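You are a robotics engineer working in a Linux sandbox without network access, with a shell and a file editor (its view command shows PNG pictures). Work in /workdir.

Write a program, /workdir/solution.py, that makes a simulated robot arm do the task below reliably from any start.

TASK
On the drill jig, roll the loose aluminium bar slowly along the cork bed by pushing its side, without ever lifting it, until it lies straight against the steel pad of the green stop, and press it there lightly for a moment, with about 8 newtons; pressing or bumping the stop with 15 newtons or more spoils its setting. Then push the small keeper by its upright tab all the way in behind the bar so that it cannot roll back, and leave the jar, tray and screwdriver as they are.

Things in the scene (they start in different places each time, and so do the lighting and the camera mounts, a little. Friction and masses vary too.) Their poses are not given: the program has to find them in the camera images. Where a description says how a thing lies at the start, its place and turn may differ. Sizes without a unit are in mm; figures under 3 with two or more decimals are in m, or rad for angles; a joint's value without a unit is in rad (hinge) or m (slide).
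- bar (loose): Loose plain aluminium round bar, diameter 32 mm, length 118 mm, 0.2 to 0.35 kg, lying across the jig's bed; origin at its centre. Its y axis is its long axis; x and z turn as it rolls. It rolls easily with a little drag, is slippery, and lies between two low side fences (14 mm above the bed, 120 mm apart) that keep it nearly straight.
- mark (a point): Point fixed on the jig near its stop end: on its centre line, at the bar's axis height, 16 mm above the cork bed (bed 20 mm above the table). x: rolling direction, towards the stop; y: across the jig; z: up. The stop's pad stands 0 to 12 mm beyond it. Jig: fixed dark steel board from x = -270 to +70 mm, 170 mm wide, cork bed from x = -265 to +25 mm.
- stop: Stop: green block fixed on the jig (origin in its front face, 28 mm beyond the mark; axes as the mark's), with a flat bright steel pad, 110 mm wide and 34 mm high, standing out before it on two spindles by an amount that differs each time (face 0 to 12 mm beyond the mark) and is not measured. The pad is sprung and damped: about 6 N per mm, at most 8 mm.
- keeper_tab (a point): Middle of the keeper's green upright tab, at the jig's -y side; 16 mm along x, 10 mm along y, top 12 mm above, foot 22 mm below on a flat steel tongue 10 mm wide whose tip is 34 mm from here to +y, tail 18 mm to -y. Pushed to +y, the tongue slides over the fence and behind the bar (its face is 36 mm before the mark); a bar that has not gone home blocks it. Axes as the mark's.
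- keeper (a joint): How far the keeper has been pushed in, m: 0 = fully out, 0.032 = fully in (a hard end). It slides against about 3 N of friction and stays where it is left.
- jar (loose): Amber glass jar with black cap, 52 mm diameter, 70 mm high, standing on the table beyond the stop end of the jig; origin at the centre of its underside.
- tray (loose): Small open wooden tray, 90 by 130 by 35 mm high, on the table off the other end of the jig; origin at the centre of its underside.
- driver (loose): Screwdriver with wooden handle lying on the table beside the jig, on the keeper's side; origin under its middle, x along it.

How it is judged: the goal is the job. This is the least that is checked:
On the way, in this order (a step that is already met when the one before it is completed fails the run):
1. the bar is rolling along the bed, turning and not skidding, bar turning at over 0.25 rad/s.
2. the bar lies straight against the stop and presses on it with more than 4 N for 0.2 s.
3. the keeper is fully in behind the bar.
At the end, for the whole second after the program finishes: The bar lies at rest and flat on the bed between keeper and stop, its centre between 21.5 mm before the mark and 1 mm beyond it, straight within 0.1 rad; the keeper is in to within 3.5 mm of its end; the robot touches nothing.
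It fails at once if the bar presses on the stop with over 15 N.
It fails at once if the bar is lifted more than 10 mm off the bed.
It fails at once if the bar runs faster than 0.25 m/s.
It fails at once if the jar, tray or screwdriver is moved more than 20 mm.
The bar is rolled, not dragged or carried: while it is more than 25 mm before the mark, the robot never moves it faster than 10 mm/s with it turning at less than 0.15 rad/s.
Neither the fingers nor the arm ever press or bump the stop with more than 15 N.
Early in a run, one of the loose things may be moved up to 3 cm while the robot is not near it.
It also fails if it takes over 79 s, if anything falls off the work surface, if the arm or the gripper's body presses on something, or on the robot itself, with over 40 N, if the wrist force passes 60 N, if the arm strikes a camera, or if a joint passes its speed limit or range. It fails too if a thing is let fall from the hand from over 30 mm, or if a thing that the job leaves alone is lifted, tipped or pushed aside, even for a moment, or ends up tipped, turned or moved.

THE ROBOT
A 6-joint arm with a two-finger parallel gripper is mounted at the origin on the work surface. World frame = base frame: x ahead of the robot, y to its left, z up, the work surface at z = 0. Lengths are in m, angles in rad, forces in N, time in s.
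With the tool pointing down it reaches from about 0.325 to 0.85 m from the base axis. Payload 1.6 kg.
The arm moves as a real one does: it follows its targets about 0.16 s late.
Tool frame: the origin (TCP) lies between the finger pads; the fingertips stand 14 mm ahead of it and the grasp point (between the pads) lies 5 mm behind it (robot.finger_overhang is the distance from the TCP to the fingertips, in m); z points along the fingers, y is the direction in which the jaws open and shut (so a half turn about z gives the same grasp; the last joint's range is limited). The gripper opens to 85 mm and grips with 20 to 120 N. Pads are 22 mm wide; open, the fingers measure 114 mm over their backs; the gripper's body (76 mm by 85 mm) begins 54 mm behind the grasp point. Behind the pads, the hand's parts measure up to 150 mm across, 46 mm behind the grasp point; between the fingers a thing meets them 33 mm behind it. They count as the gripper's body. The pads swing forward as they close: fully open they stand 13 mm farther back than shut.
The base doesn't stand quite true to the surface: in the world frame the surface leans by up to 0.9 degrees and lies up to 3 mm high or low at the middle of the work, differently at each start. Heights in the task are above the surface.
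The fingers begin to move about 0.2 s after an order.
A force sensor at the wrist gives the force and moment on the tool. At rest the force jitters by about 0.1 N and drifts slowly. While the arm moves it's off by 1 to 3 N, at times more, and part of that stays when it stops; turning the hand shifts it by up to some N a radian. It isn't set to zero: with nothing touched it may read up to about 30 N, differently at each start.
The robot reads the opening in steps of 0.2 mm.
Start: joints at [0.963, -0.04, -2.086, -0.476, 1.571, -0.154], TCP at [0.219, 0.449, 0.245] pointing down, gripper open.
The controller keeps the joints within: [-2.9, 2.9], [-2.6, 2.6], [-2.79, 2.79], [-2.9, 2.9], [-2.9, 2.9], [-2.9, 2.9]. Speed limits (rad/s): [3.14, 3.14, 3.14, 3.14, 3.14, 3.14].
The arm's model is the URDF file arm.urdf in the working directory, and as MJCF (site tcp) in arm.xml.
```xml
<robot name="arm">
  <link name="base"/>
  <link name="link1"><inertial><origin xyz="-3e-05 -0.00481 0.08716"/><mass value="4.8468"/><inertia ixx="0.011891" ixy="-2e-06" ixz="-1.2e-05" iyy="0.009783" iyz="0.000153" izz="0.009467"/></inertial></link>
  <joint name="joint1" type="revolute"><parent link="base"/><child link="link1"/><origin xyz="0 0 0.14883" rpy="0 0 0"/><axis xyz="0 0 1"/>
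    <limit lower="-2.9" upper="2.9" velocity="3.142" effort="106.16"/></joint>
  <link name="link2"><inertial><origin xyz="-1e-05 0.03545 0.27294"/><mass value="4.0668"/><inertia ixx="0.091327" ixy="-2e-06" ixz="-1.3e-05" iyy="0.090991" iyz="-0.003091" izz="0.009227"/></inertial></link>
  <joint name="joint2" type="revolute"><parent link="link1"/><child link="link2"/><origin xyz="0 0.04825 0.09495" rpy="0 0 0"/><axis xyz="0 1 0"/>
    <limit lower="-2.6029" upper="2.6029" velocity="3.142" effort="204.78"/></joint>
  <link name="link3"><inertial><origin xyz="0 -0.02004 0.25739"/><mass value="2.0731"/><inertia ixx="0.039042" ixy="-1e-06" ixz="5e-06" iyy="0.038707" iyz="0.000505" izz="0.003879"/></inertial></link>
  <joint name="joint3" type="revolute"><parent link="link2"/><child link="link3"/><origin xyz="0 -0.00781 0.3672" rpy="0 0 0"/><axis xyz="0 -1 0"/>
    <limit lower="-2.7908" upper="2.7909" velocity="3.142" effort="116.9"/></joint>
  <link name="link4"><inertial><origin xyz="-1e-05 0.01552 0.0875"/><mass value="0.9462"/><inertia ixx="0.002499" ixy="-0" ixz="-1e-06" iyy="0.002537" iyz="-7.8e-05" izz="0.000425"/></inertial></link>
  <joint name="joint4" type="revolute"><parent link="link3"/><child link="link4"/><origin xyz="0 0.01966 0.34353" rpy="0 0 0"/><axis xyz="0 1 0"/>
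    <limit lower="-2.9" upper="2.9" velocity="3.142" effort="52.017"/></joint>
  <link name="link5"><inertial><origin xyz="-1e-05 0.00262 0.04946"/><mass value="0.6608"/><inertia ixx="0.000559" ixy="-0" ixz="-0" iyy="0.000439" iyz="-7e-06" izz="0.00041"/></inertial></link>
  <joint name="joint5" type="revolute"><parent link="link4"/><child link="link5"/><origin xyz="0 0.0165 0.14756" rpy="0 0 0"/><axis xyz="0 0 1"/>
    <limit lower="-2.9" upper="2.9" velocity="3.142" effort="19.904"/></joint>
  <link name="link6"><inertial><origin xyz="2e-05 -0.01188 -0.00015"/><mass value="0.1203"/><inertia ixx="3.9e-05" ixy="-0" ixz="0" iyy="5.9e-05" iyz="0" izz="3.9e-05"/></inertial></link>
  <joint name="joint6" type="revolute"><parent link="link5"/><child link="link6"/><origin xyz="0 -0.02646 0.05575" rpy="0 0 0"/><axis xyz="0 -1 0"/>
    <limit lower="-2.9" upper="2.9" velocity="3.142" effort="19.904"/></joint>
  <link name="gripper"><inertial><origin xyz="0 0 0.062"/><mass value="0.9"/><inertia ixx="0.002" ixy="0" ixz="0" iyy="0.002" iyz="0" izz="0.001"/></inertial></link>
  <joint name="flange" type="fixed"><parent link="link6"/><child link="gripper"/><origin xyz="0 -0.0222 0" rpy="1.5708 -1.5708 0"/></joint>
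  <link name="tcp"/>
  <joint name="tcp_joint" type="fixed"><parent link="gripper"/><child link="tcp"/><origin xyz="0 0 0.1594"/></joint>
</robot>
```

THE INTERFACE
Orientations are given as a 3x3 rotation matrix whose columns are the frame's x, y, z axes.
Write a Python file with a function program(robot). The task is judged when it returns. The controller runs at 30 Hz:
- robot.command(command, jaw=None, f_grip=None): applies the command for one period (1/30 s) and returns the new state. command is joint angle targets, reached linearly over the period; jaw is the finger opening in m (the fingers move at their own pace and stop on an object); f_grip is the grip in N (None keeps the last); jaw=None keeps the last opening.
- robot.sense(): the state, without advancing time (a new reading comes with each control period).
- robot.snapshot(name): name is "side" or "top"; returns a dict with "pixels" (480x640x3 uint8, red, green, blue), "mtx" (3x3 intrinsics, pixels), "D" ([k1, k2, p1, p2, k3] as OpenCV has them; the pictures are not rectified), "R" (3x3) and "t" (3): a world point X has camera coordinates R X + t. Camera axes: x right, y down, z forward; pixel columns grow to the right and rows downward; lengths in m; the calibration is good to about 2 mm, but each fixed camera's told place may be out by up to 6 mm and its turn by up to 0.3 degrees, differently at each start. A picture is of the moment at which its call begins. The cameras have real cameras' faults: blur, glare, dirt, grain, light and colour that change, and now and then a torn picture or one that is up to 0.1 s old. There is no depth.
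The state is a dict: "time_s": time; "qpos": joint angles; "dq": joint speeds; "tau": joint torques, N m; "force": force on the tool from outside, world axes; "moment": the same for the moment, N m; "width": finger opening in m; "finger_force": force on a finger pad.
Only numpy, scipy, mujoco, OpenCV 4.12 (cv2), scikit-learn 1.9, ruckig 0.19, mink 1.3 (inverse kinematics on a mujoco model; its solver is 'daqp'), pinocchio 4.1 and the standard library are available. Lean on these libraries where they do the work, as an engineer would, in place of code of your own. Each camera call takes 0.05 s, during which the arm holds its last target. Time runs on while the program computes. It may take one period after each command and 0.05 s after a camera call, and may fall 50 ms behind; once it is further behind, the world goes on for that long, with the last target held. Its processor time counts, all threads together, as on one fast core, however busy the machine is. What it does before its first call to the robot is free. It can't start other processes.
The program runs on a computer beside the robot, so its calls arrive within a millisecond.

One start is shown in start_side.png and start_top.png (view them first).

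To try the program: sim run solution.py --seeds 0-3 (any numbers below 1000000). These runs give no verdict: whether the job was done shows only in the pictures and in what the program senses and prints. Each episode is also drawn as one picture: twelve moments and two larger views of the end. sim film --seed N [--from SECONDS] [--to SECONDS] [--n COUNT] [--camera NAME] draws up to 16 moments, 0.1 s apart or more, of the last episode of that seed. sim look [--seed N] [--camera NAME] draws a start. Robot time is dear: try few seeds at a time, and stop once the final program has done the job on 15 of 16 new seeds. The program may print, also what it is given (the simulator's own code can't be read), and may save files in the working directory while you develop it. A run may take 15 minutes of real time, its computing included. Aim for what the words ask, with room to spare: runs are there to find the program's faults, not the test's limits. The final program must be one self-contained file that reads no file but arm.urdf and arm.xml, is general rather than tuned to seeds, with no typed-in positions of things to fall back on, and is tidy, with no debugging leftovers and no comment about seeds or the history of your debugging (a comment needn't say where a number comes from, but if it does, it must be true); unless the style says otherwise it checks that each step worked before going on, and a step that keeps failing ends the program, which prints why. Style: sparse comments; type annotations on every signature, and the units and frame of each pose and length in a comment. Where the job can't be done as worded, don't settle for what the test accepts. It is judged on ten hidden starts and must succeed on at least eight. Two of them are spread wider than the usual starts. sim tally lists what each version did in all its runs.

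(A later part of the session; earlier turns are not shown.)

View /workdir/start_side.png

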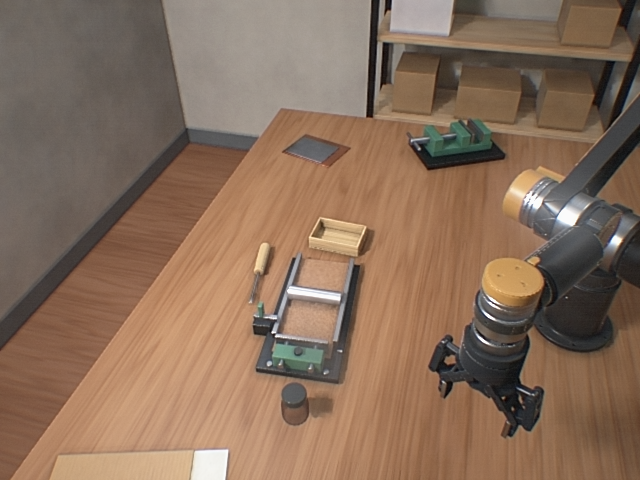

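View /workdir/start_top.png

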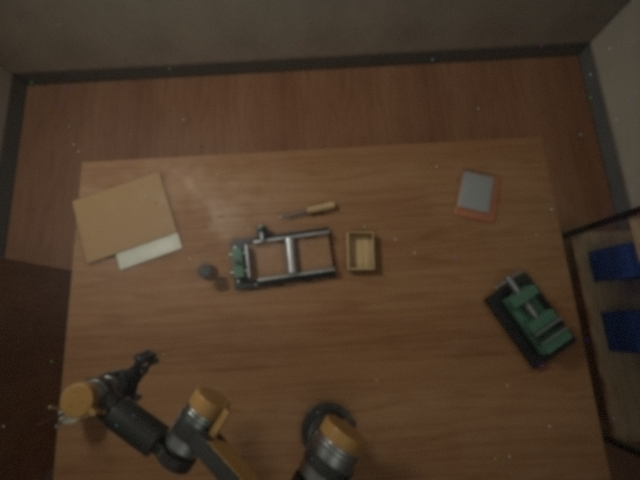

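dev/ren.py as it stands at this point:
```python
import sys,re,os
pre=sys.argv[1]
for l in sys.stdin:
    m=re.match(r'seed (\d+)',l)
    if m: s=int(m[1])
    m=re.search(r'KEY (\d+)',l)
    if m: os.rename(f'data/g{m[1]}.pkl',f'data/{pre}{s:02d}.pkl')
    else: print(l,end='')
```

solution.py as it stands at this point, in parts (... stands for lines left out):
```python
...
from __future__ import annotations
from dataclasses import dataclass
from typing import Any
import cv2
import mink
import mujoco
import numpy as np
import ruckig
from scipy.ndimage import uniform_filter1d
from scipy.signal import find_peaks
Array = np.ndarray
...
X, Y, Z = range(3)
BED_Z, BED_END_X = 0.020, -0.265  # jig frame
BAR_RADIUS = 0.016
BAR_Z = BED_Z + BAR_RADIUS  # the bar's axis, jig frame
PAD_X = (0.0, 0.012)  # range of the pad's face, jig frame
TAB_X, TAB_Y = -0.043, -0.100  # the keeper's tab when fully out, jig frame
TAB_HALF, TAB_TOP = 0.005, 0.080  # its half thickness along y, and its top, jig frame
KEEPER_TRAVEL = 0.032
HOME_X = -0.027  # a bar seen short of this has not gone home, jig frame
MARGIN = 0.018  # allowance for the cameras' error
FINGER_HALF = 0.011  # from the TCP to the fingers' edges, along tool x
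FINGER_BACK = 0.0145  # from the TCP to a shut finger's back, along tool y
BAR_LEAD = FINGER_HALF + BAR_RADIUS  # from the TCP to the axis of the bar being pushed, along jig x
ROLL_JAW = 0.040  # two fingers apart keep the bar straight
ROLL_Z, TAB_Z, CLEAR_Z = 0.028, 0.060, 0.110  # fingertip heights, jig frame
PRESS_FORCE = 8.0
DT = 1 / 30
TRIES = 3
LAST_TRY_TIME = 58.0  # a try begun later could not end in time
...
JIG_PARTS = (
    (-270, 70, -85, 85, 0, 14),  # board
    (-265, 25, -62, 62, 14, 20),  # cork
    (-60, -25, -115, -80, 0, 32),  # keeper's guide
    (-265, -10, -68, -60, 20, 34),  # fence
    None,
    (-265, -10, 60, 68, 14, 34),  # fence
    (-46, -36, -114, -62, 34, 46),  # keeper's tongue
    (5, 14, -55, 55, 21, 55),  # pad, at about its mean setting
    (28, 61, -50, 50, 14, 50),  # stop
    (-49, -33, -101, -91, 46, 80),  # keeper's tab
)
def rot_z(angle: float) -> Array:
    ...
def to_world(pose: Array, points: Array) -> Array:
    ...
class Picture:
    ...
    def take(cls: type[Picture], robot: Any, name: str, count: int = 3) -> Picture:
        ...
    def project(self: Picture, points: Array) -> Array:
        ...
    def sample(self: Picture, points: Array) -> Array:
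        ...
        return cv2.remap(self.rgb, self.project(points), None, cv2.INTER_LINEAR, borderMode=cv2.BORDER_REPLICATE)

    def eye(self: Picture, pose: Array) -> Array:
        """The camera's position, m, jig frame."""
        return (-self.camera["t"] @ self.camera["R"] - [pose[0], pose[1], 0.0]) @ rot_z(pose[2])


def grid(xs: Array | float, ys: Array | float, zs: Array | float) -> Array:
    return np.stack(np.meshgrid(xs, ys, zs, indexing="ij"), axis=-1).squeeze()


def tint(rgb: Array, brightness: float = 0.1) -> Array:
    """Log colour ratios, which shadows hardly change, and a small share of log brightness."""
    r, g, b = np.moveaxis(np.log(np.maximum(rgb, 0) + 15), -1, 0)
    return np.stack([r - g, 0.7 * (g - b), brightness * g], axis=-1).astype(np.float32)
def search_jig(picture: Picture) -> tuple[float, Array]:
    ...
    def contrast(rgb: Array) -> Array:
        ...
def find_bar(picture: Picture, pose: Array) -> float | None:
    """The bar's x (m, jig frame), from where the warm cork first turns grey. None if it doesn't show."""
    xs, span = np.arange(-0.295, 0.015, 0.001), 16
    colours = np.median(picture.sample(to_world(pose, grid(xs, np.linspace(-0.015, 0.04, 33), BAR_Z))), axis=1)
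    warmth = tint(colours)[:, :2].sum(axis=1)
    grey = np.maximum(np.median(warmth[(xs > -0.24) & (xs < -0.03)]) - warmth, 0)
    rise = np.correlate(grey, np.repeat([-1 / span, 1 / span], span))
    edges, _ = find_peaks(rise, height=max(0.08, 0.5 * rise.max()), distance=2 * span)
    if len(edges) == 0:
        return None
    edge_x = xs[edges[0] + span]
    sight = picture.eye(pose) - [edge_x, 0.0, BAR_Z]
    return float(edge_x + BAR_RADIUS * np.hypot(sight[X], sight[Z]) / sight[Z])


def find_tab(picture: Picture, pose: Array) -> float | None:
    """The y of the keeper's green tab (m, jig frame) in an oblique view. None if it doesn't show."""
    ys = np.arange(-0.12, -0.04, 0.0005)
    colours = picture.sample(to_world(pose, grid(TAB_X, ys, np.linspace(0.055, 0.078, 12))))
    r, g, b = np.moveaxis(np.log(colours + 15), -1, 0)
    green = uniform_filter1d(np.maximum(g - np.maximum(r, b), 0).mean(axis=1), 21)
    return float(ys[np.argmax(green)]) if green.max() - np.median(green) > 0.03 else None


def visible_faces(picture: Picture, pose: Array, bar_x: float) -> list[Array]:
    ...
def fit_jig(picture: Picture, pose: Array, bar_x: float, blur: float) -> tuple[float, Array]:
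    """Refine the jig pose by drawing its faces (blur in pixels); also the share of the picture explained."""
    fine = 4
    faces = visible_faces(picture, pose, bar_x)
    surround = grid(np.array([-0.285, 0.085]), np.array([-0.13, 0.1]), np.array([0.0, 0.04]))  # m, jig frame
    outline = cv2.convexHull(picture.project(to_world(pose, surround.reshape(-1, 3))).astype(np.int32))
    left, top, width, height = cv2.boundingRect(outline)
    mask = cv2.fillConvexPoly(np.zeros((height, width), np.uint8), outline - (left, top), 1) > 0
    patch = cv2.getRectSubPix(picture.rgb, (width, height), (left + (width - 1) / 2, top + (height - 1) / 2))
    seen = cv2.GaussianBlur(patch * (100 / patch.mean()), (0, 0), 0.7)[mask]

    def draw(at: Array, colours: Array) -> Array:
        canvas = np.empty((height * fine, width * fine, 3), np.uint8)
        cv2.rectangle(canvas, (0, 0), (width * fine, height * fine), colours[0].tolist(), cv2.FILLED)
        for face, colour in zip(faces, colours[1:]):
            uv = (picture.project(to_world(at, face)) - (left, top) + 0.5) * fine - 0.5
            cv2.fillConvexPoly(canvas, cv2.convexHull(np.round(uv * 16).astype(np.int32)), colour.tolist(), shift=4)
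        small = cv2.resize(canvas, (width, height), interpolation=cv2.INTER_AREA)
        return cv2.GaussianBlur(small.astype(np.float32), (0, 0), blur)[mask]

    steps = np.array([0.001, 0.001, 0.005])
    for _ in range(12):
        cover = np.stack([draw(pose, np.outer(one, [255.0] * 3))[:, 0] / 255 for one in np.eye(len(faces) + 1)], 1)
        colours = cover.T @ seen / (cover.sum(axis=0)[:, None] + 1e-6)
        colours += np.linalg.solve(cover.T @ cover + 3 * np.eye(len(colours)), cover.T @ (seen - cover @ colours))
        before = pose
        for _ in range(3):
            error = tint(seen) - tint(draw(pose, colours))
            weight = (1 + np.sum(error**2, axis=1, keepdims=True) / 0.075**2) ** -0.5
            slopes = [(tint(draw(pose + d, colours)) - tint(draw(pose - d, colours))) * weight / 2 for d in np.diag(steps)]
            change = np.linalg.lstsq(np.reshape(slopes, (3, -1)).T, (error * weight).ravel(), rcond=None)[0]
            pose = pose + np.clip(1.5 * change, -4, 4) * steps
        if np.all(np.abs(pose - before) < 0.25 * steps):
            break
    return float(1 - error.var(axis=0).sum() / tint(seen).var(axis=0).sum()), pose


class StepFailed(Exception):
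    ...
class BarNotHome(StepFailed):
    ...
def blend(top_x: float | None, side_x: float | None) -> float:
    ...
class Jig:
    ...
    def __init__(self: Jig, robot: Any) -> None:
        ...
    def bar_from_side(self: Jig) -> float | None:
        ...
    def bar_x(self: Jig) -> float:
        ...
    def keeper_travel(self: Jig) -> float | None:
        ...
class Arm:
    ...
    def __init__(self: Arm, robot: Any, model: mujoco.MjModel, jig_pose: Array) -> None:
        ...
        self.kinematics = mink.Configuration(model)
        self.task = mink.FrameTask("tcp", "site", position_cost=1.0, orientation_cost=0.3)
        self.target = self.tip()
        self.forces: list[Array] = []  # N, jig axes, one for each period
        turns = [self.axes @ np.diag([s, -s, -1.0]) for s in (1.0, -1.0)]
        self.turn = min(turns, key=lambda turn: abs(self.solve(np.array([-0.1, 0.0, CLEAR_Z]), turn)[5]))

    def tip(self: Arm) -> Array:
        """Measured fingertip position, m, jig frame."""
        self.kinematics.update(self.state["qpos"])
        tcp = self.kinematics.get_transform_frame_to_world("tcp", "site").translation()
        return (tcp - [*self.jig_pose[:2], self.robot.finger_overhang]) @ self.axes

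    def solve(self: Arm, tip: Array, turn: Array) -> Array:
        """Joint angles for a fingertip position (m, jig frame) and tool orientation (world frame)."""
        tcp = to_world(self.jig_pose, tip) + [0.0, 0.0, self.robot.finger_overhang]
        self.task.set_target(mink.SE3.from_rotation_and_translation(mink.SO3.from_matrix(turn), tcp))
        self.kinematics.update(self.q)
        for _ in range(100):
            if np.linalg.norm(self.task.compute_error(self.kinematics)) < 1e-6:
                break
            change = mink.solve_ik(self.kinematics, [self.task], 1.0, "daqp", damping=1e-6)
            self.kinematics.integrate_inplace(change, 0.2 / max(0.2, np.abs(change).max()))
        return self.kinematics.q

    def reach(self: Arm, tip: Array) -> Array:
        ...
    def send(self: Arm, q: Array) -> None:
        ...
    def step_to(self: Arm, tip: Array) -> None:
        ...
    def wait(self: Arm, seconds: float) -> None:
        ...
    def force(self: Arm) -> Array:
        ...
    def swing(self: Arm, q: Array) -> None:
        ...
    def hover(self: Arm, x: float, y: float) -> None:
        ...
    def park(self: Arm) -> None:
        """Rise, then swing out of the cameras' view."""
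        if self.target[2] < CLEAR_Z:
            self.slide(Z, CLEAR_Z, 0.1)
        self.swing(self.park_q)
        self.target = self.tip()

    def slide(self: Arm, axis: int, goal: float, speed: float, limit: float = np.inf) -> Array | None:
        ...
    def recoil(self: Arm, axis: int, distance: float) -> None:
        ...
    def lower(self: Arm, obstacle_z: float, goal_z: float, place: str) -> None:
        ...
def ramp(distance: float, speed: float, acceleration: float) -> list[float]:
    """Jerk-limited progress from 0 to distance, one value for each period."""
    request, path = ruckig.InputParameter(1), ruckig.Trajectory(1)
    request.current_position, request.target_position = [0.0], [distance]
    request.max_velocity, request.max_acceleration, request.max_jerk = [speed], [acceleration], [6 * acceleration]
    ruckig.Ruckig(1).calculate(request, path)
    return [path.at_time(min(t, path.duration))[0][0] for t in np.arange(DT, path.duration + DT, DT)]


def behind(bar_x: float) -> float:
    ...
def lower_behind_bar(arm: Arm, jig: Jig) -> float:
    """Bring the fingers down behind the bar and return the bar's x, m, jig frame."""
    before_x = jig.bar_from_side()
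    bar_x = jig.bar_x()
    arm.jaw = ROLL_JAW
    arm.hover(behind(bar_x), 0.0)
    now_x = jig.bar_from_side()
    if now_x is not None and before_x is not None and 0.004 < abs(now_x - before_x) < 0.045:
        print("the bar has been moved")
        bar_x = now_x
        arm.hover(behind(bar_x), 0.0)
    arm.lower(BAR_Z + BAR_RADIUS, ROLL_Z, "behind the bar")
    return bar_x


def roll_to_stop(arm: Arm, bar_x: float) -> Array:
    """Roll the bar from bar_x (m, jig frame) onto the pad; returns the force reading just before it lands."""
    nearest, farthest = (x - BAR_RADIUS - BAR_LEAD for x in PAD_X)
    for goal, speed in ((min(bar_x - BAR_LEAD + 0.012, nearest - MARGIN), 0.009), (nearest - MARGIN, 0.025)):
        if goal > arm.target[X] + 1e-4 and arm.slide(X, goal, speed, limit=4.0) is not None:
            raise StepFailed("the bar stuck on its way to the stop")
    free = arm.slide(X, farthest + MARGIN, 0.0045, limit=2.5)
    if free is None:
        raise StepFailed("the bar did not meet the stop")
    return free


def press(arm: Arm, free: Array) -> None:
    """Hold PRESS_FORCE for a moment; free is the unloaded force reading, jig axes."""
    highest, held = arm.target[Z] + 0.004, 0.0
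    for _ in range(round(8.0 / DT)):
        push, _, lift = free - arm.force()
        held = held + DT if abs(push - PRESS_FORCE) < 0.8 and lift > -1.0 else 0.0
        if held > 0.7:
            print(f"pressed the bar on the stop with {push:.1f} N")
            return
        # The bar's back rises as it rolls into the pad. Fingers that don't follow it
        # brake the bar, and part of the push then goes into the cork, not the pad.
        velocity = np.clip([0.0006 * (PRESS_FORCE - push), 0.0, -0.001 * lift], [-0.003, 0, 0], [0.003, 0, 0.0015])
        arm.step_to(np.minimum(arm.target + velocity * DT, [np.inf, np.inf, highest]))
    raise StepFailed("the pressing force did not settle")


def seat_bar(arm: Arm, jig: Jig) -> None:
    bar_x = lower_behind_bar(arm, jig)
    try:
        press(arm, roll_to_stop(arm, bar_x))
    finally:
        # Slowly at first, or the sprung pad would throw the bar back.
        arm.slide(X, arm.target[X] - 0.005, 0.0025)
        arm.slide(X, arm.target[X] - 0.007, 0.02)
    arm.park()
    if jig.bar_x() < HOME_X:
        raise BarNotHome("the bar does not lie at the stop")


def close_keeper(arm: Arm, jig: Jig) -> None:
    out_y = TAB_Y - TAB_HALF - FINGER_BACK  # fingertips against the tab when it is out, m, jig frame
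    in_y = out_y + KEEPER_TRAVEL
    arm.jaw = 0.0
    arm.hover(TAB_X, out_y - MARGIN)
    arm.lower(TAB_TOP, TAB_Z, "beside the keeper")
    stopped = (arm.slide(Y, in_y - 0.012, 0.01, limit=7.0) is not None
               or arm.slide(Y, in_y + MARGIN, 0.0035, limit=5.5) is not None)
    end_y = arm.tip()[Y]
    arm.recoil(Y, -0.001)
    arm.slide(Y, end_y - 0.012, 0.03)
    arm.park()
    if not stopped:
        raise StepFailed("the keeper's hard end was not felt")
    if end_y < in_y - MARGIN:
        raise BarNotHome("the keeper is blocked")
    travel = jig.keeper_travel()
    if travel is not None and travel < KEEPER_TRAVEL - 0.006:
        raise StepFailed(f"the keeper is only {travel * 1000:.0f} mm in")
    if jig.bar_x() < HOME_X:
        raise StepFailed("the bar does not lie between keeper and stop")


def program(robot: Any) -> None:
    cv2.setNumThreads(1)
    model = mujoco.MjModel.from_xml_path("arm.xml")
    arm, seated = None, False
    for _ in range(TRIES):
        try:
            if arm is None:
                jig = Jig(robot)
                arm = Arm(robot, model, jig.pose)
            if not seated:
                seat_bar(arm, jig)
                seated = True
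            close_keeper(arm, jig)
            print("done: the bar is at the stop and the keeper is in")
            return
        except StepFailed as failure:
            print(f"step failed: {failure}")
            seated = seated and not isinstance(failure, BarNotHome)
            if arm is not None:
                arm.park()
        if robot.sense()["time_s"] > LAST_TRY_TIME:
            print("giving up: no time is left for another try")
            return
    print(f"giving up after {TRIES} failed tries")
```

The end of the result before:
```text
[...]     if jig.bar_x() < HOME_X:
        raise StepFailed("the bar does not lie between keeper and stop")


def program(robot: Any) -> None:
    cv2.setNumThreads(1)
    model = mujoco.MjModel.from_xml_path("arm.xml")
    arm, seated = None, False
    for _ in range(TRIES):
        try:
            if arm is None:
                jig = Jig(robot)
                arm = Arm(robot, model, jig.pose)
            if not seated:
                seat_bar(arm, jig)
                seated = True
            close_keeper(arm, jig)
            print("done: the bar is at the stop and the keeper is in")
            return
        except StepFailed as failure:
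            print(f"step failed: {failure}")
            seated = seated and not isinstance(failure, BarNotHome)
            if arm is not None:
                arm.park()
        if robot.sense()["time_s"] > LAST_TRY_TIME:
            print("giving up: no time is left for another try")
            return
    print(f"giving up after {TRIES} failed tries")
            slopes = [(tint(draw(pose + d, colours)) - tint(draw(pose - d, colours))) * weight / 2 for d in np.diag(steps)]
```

```bash
cd /workdir; python - <<'E'
s=open('solution.py').read()
def rep(a,b):
    global s
    assert a in s,a
    s=s.replace(a,b)
rep("colours))) * weight / 2 for d in np.diag(steps)]","colours))) * weight / 2\n                      for d in np.diag(steps)]")
rep("np.arange(-0.295, 0.015, 0.001), 16","np.arange(-0.284, 0.015, 0.001), 16  # m, jig frame; samples")
rep("ys = np.arange(-0.12, -0.04, 0.0005)","ys = np.arange(-0.12, -0.04, 0.0005)  # m, jig frame")
rep("    fine = 4\n","    fine = 4  # subpixels per pixel\n")
rep("steps = np.array([0.001, 0.001, 0.005])","steps = np.array([0.001, 0.001, 0.005])  # m, m, rad, world frame")
rep("self.target[2] <","self.target[Z] <")
rep('''"""Refine the jig pose by drawing its faces (blur in pixels); also the share of the picture explained."""''','''"""Fit a drawing of the jig (blur in pixels): the share of the picture it explains, and the jig pose."""''')
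rep("for x in PAD_X)","for x in PAD_X)  # fingertip x at landing, m, jig frame")
rep("arm.target[Z] + 0.004, 0.0","arm.target[Z] + 0.004, 0.0  # m, jig frame; s")
rep("from 0 to distance, one","from 0 to distance (m or rad), one")
rep('''zs: Array | float) -> Array:
''','''zs: Array | float) -> Array:
    """Every combination of the coordinates as points, in their own unit and frame."""
''')
open('solution.py','w').write(s)
import sys,pickle,glob; sys.path[:0]=['.','dev']
import solution as S
from solution import *
fp=S.find_peaks; out=[]
def spy(r,**k):
    e,_=fp(r,**k)
    if len(e):
        p,_=fp(r[:max(e[0]-20,3)]); out.append((round(float(r[e[0]]),2),round(float(r[e[0]]/r.max()),2),round(float(max(r[p],default=0)/r.max()),2)))
    return e,_
S.find_peaks=spy
for (f,n),(p,q) in pickle.load(open('data/P.pk','rb')).items(): find_bar(Picture(p.rgb,p.camera),q)
for f in glob.glob('data/r*.pkl'):
    d=pickle.load(open(f,'rb'))
    for n,q in(('top',1),('side',2)):
        A=[s for m,t,s in d['shots'] if m==n][-3:]; find_bar(Picture(np.median([s['pixels'] for s in A],0).astype(np.float32),A[0]),d['J'][q])
o=np.array(out); print('edge height',np.sort(o[:,0])[:6],'true/max',np.sort(o[:,1])[:4],'false/max',np.sort(o[:,2])[-6:])
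class R:
    finger_overhang=.014
    def __init__(s): s.q=np.array([0.963,-0.04,-2.086,-0.476,1.571,-0.154]); s.Q=[]
    def sense(s): return dict(qpos=s.q,force=np.zeros(3))
    def command(s,q,**k): s.q=q; s.Q.append(q); return s.sense()
m=mujoco.MjModel.from_xml_path('arm.xml'); D=mujoco.MjData(m); res=[]
for x in (.38,.52,.68):
  for y in (-.15,.32):
    for a in (.9,1.57,2.25):
        r=R(); arm=Arm(r,m,np.array([x,y,a]))
        try:
            for p in ((-.265,0),(-.04,0),(TAB_X,-.138)): arm.hover(*p); arm.park()
        except StepFailed as e: print(x,y,a,e)
        z=[]
        for q in r.Q: D.qpos[:]=q; mujoco.mj_kinematics(m,D); z.append(D.site_xpos[0,2]-.014)
        res.append([min(z),*np.abs(r.Q).max(0)])
print(np.min(res,0)[0],np.max(res,0)[1:].round(2))
E
cat > dev/fault.py <<'E'

_bx = Jig.bar_x; _n=[0]
def _wrong(self):
    _n[0]+=1
    return _bx(self)+(0.03 if _n[0]==1 else 0)
Jig.bar_x=_wrong
E
cat solution.py dev/fault.py dev/wrap.py > dev/f.py; sim run dev/f.py --seeds 40 | python dev/ren.py r; python dev/plot.py 40
```

View /workdir/pics/plot.png

```text
edge height [0.1  0.12 0.14 0.15 0.16 0.16] true/max [0.82 0.83 0.89 0.9 ] false/max [0.09 0.1  0.11 0.11 0.11 0.14]
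0.38 -0.15 0.9 the jig is out of reach
0.38 0.32 0.9 the jig is out of reach
seed 40: ran (61.23 s, 2.21 s of it while the program computed)
  peaks (forces smoothed over 0.04 s; joint_speed as a share of its limit): {'wrist_N': 11.89, 'joint_speed': 0.38}
  printed:
    pose [0.536 0.095 1.262] [10.7  0.4 -3.3]
    2.59 bar_from_side -0.1458
    2.89 bar_from_side -0.1458
    2.89 bar_x -0.1159
    5.17 bar_from_side -0.1448
    7.51 contact 2 [-0.161  -0.0005  0.0479]
    step failed: the fingers met something on their way down behind the bar
    10.86 bar_from_side -0.1458
    11.16 bar_from_side -0.1458
    11.16 bar_x -0.1454
    13.47 bar_from_side -0.1448
    32.58 contact 0 [-0.0318 -0.0002  0.028 ]
    pressed the bar on the stop with 7.8 N
    35.21 pressed [-0.0308  0.0001  0.0281] [-0.0289  0.      0.0302] 30
    42.61 bar_from_side -0.0077
    42.61 bar_x -0.0088
    55.67 contact 1 [-0.0431 -0.089   0.0602]
    59.56 keeper_travel 0.0305
    59.86 bar_from_side -0.0077
    59.86 bar_x -0.0088
    done: the bar is at the stop and the keeper is in
seed 40 drawn, picture: /workdir/pics/film_33_40.png
1 run
Traceback (most recent call last):
  File "<stdin>", line 52, in <module>
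ValueError: min() iterable argument is empty
```

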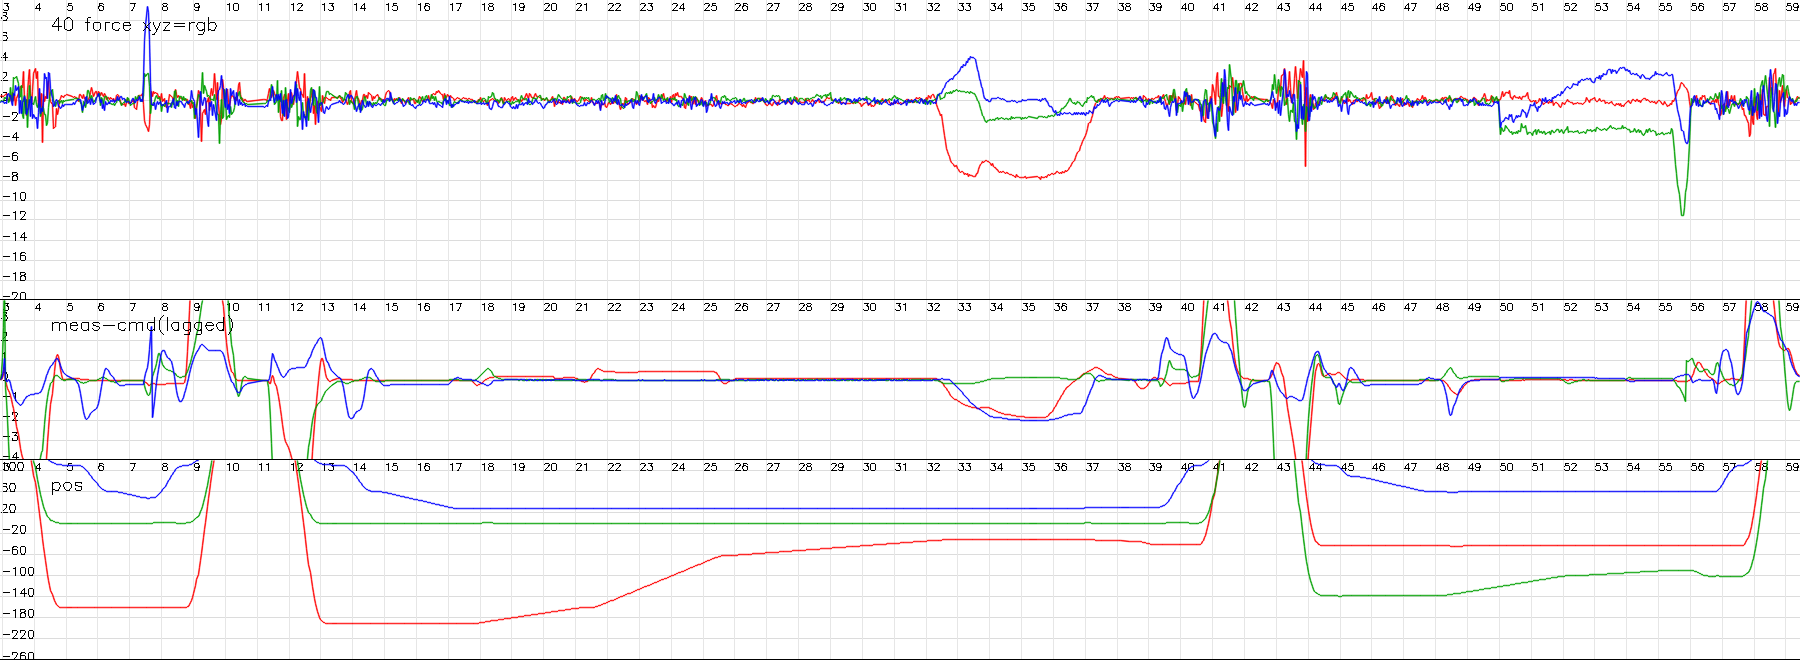

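```bash
cd /workdir; python - <<'E'
s=open('solution.py').read()
def rep(a,b):
    global s
    assert a in s,a
    s=s.replace(a,b)
rep('''    def tip(self: Arm) -> Array:
        """Measured fingertip position, m, jig frame."""
        self.kinematics.update(self.state["qpos"])
        tcp = self.kinematics.get_transform_frame_to_world("tcp", "site").translation()
        return (tcp - [''','''    def tcp(self: Arm, q: Array) -> Array:
        """The TCP's position for joint angles q, m, world frame."""
        self.kinematics.update(q)
        return self.kinematics.get_transform_frame_to_world("tcp", "site").translation()

    def tip(self: Arm) -> Array:
        """Measured fingertip position, m, jig frame."""
        return (self.tcp(self.state["qpos"]) - [''')
rep('''        self.kinematics.update(self.q)
''','''        now = self.tcp(self.q)
        guess = self.q.copy()
        guess[0] += np.arctan2(tcp[Y], tcp[X]) - np.arctan2(now[Y], now[X])
        self.kinematics.update(guess)
''')
open('solution.py','w').write(s)
import sys,pickle,glob; sys.path[:0]=['.','dev']
import solution as S
from solution import *
fp=S.find_peaks; out={'top':[],'side':[]}
def spy(r,**k): out[n].append(round(float(r.max()),3)); return fp(r,**k)
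S.find_peaks=spy
for (f,n),(p,q) in pickle.load(open('data/P.pk','rb')).items(): find_bar(Picture(p.rgb,p.camera),q)
for f in glob.glob('data/r*.pkl'):
    d=pickle.load(open(f,'rb'))
    for n,q in(('top',1),('side',2)):
        A=[s for m,t,s in d['shots'] if m==n][-3:]; find_bar(Picture(np.median([s['pixels'] for s in A],0).astype(np.float32),A[0]),d['J'][q])
for n in out: print(n,sorted(out[n])[:8])
class R:
    finger_overhang=.014
    def __init__(s): s.q=np.array([0.963,-0.04,-2.086,-0.476,1.571,-0.154]); s.Q=[s.q]
    def sense(s): return dict(qpos=s.q,force=np.zeros(3))
    def command(s,q,**k): s.q=q; s.Q.append(q); return s.sense()
m=mujoco.MjModel.from_xml_path('arm.xml'); D=mujoco.MjData(m); res=[]
for x in (.38,.52,.68):
  for y in (-.15,.1,.32):
    for a in (.9,1.57,2.25):
        r=R(); arm=Arm(r,m,np.array([x,y,a]))
        try:
            for p in ((-.265,0),(-.04,0),(TAB_X,-.138)): arm.hover(*p); arm.park()
        except StepFailed as e: print(x,y,a,e,np.linalg.norm(to_world([x,y,a],np.array([*p,0]))))
        z=[]
        for q in r.Q: D.qpos[:]=q; mujoco.mj_kinematics(m,D); z.append(D.site_xpos[0,2]-.014)
        res.append([min(z),*np.abs(r.Q).max(0)])
print(np.min(res,0)[0],np.max(res,0)[1:].round(2))
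E
```

```text
top [0.1, 0.144, 0.159, 0.163, 0.194, 0.197, 0.202, 0.207]
side [0.006, 0.016, 0.023, 0.106, 0.119, 0.152, 0.159, 0.19]
0.38 0.1 0.9 the jig is out of reach 0.24065831832710782
0.38 0.32 0.9 the jig is out of reach 0.24285903013367036
0.68 -0.15 2.25 the jig is out of reach 0.9183548294542068
0.10999951765835221 [1.21 1.24 2.63 0.95 1.57 1.84]
```

```bash
cd /workdir; python - <<'E'
s=open('solution.py').read()
def rep(a,b):
    global s
    assert a in s,a
    s=s.replace(a,b)
rep("max(0.08, 0.5","max(0.05, 0.5")
rep('''    if jig.bar_x() < HOME_X:
        raise StepFailed("the bar does not lie between keeper and stop")
''','''    bar_x = jig.bar_x()
    if bar_x < HOME_X:
        raise StepFailed("the bar does not lie between keeper and stop")
    sighting = "hidden by glare" if travel is None else f"seen {travel * 1000:.0f} mm in"
    print(f"keeper felt at its hard end and {sighting}; bar seen {-bar_x * 1000:.0f} mm before the mark")
''')
rep('print("done: the bar is at the stop and the keeper is in")','print("done")')
open('solution.py','w').write(s)
E
sim run solution.py --seeds 100-107
```

```text
seed 100: ran (52.74 s, 1.76 s of it while the program computed)
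  peaks (forces smoothed over 0.04 s; joint_speed as a share of its limit): {'wrist_N': 11.44, 'joint_speed': 0.38}
  printed:
    pressed the bar on the stop with 7.7 N
    keeper felt at its hard end and seen 31 mm in; bar seen 2 mm before the mark
    done
seed 101: ran (54.21 s, 1.32 s of it while the program computed)
  peaks (forces smoothed over 0.04 s; joint_speed as a share of its limit): {'wrist_N': 14.0, 'joint_speed': 0.38}
  printed:
    pressed the bar on the stop with 7.8 N
    keeper felt at its hard end and seen 32 mm in; bar seen 10 mm before the mark
    done
seed 102: ran (52.02 s, 1.6 s of it while the program computed)
  peaks (forces smoothed over 0.04 s; joint_speed as a share of its limit): {'wrist_N': 12.52, 'joint_speed': 0.38}
  printed:
    pressed the bar on the stop with 7.9 N
    keeper felt at its hard end and seen 31 mm in; bar seen 14 mm before the mark
    done
seed 103: ran (46.94 s, 1.19 s of it while the program computed)
  peaks (forces smoothed over 0.04 s; joint_speed as a share of its limit): {'wrist_N': 12.95, 'joint_speed': 0.38}
  printed:
    pressed the bar on the stop with 7.8 N
    keeper felt at its hard end and seen 29 mm in; bar seen 14 mm before the mark
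    done
seed 104: ran (49.93 s, 1.34 s of it while the program computed)
  peaks (forces smoothed over 0.04 s; joint_speed as a share of its limit): {'wrist_N': 12.3, 'joint_speed': 0.38}
  printed:
    pressed the bar on the stop with 7.6 N
    keeper felt at its hard end and seen 30 mm in; bar seen 12 mm before the mark
    done
seed 105: ran (53.93 s, 1.95 s of it while the program computed)
  peaks (forces smoothed over 0.04 s; joint_speed as a share of its limit): {'wrist_N': 11.87, 'joint_speed': 0.38}
  printed:
    pressed the bar on the stop with 7.8 N
    keeper felt at its hard end and seen 31 mm in; bar seen 8 mm before the mark
    done
seed 106: ran (50.26 s, 1.31 s of it while the program computed)
  peaks (forces smoothed over 0.04 s; joint_speed as a share of its limit): {'wrist_N': 13.71, 'joint_speed': 0.39}
  printed:
    pressed the bar on the stop with 7.7 N
    keeper felt at its hard end and seen 33 mm in; bar seen 10 mm before the mark
    done
seed 107: ran (55.35 s, 1.97 s of it while the program computed)
  peaks (forces smoothed over 0.04 s; joint_speed as a share of its limit): {'wrist_N': 12.52, 'joint_speed': 0.38}
  printed:
    pressed the bar on the stop with 7.7 N
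    keeper felt at its hard end and seen 33 mm in; bar seen 2 mm before the mark
    done
seed 100 drawn, picture: /workdir/pics/film_41_100.png
seed 101 drawn, picture: /workdir/pics/film_41_101.png
seed 102 drawn, picture: /workdir/pics/film_41_102.png
seed 103 drawn, picture: /workdir/pics/film_41_103.png
seed 104 drawn, picture: /workdir/pics/film_41_104.png
seed 105 drawn, picture: /workdir/pics/film_41_105.png
seed 106 drawn, picture: /workdir/pics/film_41_106.png
seed 107 drawn, picture: /workdir/pics/film_41_107.png
8 run
```

```bash
cd /workdir; sim run solution.py --seeds 108-115 | grep -v drawn; python - <<'E'
import cv2,glob,numpy as np
A=[];B=[]
for k in range(100,116):
    im=cv2.imread(glob.glob(f'pics/film_*_{k}.png')[0])
    c=cv2.resize(im[835:1005,160:400],None,fx=2,fy=2,interpolation=cv2.INTER_CUBIC); cv2.putText(c,str(k),(5,20),0,.7,(0,255,255),2); A.append(c)
    a=cv2.resize(im[:225,:300],(600,450),interpolation=cv2.INTER_CUBIC)[150:450,170:410]; b=im[675:,600:][150:450,170:410]; c=np.hstack([a,b]); cv2.putText(c,str(k),(5,20),0,.7,(0,255,255),2); B.append(c)
for n,T in (('a',A),('b',B)): cv2.imwrite(f'pics/{n}.png',np.vstack([np.hstack(T[i:i+4]) for i in range(0,16,4)]))
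E
sim tally
```

View /workdir/pics/a.png

View /workdir/pics/b.png

```text
seed 108: ran (55.14 s, 1.52 s of it while the program computed)
  peaks (forces smoothed over 0.04 s; joint_speed as a share of its limit): {'wrist_N': 14.87, 'joint_speed': 0.38}
  printed:
    pressed the bar on the stop with 7.8 N
    keeper felt at its hard end and seen 32 mm in; bar seen 9 mm before the mark
    done
seed 109: ran (53.01 s, 1.96 s of it while the program computed)
  peaks (forces smoothed over 0.04 s; joint_speed as a share of its limit): {'wrist_N': 13.42, 'joint_speed': 0.38}
  printed:
    pressed the bar on the stop with 7.6 N
    keeper felt at its hard end and seen 31 mm in; bar seen 12 mm before the mark
    done
seed 110: ran (56.1 s, 2.12 s of it while the program computed)
  peaks (forces smoothed over 0.04 s; joint_speed as a share of its limit): {'wrist_N': 12.57, 'joint_speed': 0.38}
  printed:
    pressed the bar on the stop with 7.8 N
    keeper felt at its hard end and seen 33 mm in; bar seen 7 mm before the mark
    done
seed 111: ran (54.69 s, 1.54 s of it while the program computed)
  peaks (forces smoothed over 0.04 s; joint_speed as a share of its limit): {'wrist_N': 11.76, 'joint_speed': 0.38}
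  printed:
    pressed the bar on the stop with 7.7 N
    keeper felt at its hard end and seen 32 mm in; bar seen 8 mm before the mark
    done
seed 112: ran (52.99 s, 1.71 s of it while the program computed)
  peaks (forces smoothed over 0.04 s; joint_speed as a share of its limit): {'wrist_N': 14.22, 'joint_speed': 0.38}
  printed:
    pressed the bar on the stop with 7.8 N
    keeper felt at its hard end and seen 32 mm in; bar seen 14 mm before the mark
    done
seed 113: ran (53.28 s, 1.53 s of it while the program computed)
  peaks (forces smoothed over 0.04 s; joint_speed as a share of its limit): {'wrist_N': 12.11, 'joint_speed': 0.38}
  printed:
    pressed the bar on the stop with 7.7 N
    keeper felt at its hard end and seen 33 mm in; bar seen 13 mm before the mark
    done
seed 114: ran (51.76 s, 1.27 s of it while the program computed)
  peaks (forces smoothed over 0.04 s; joint_speed as a share of its limit): {'wrist_N': 14.39, 'joint_speed': 0.39}
  printed:
    pressed the bar on the stop with 7.7 N
    keeper felt at its hard end and seen 30 mm in; bar seen 4 mm before the mark
    done
seed 115: ran (53.2 s, 1.18 s of it while the program computed)
  peaks (forces smoothed over 0.04 s; joint_speed as a share of its limit): {'wrist_N': 12.58, 'joint_speed': 0.38}
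  printed:
    pressed the bar on the stop with 7.7 N
    keeper felt at its hard end and seen 34 mm in; bar seen 11 mm before the mark
    done
8 run
version 1, dev/grab.py: 12 runs, on seeds 0-11; peak wrist force 0 N, highest fall 0 mm, largest shift of a thing to be left alone 0 mm
version 2, dev/watch.py: 8 runs, on seeds 20-27; peak wrist force 0 N, highest fall 0 mm, largest shift of a thing to be left alone 0 mm
version 3, dev/t.py: 2 runs, on seeds 0-1; peak wrist force 16 N, highest fall 0 mm, largest shift of a thing to be left alone 0 mm
version 4, dev/t.py: 4 runs, on seeds 0,3,5,24; peak wrist force 23 N, highest fall 0 mm, largest shift of a thing to be left alone 0 mm
version 5, dev/t.py: 6 runs, on seeds 30-35; peak wrist force 15 N, highest fall 0 mm, largest shift of a thing to be left alone 0 mm
version 6, dev/f.py: 1 runs, on seeds 40; peak wrist force 12 N, highest fall 0 mm, largest shift of a thing to be left alone 0 mm
version 7, solution.py as it stands: 16 runs, on seeds 100-115; peak wrist force 15 N, highest fall 0 mm, largest shift of a thing to be left alone 0 mm
```

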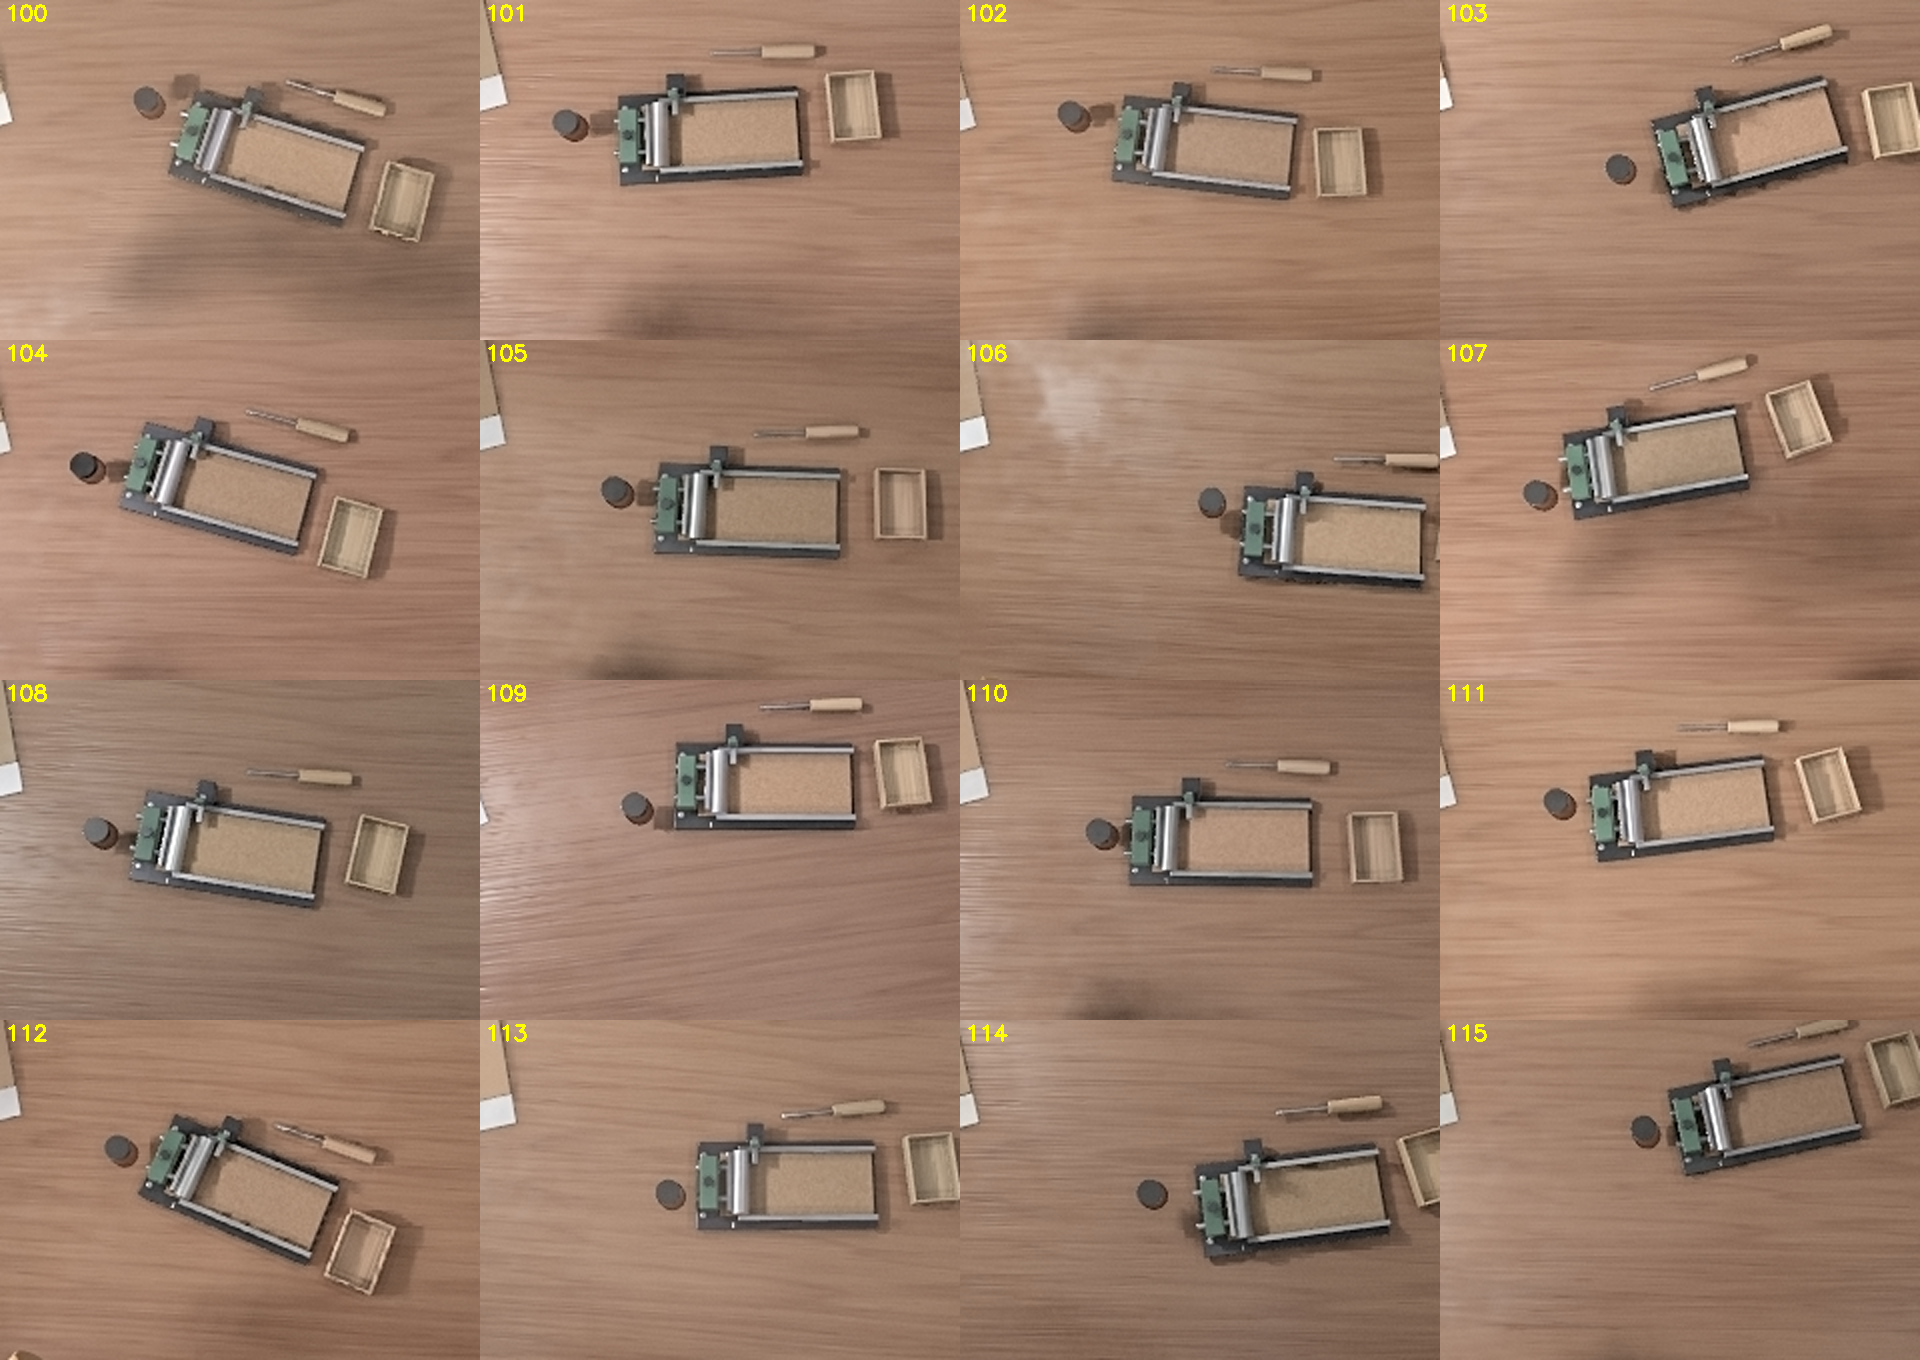

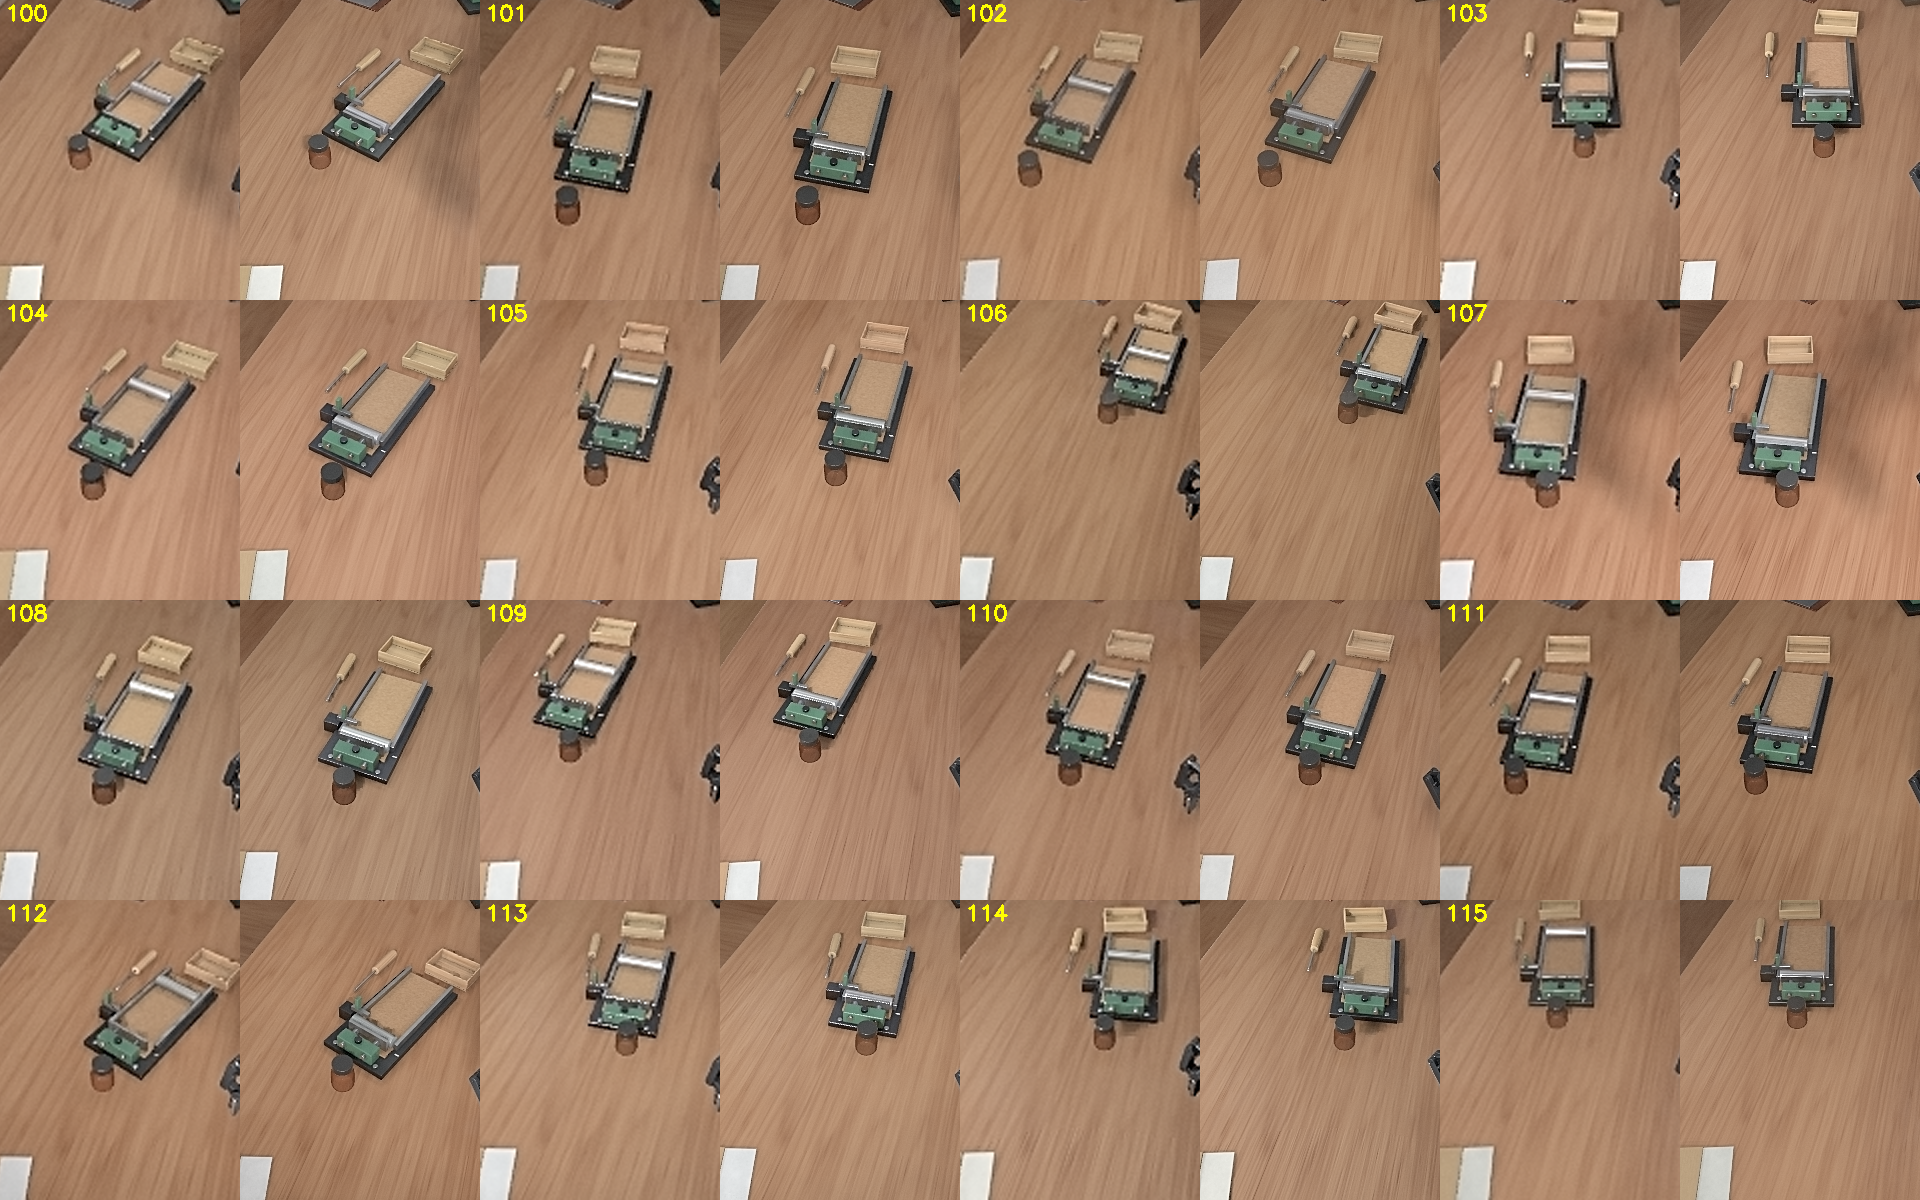

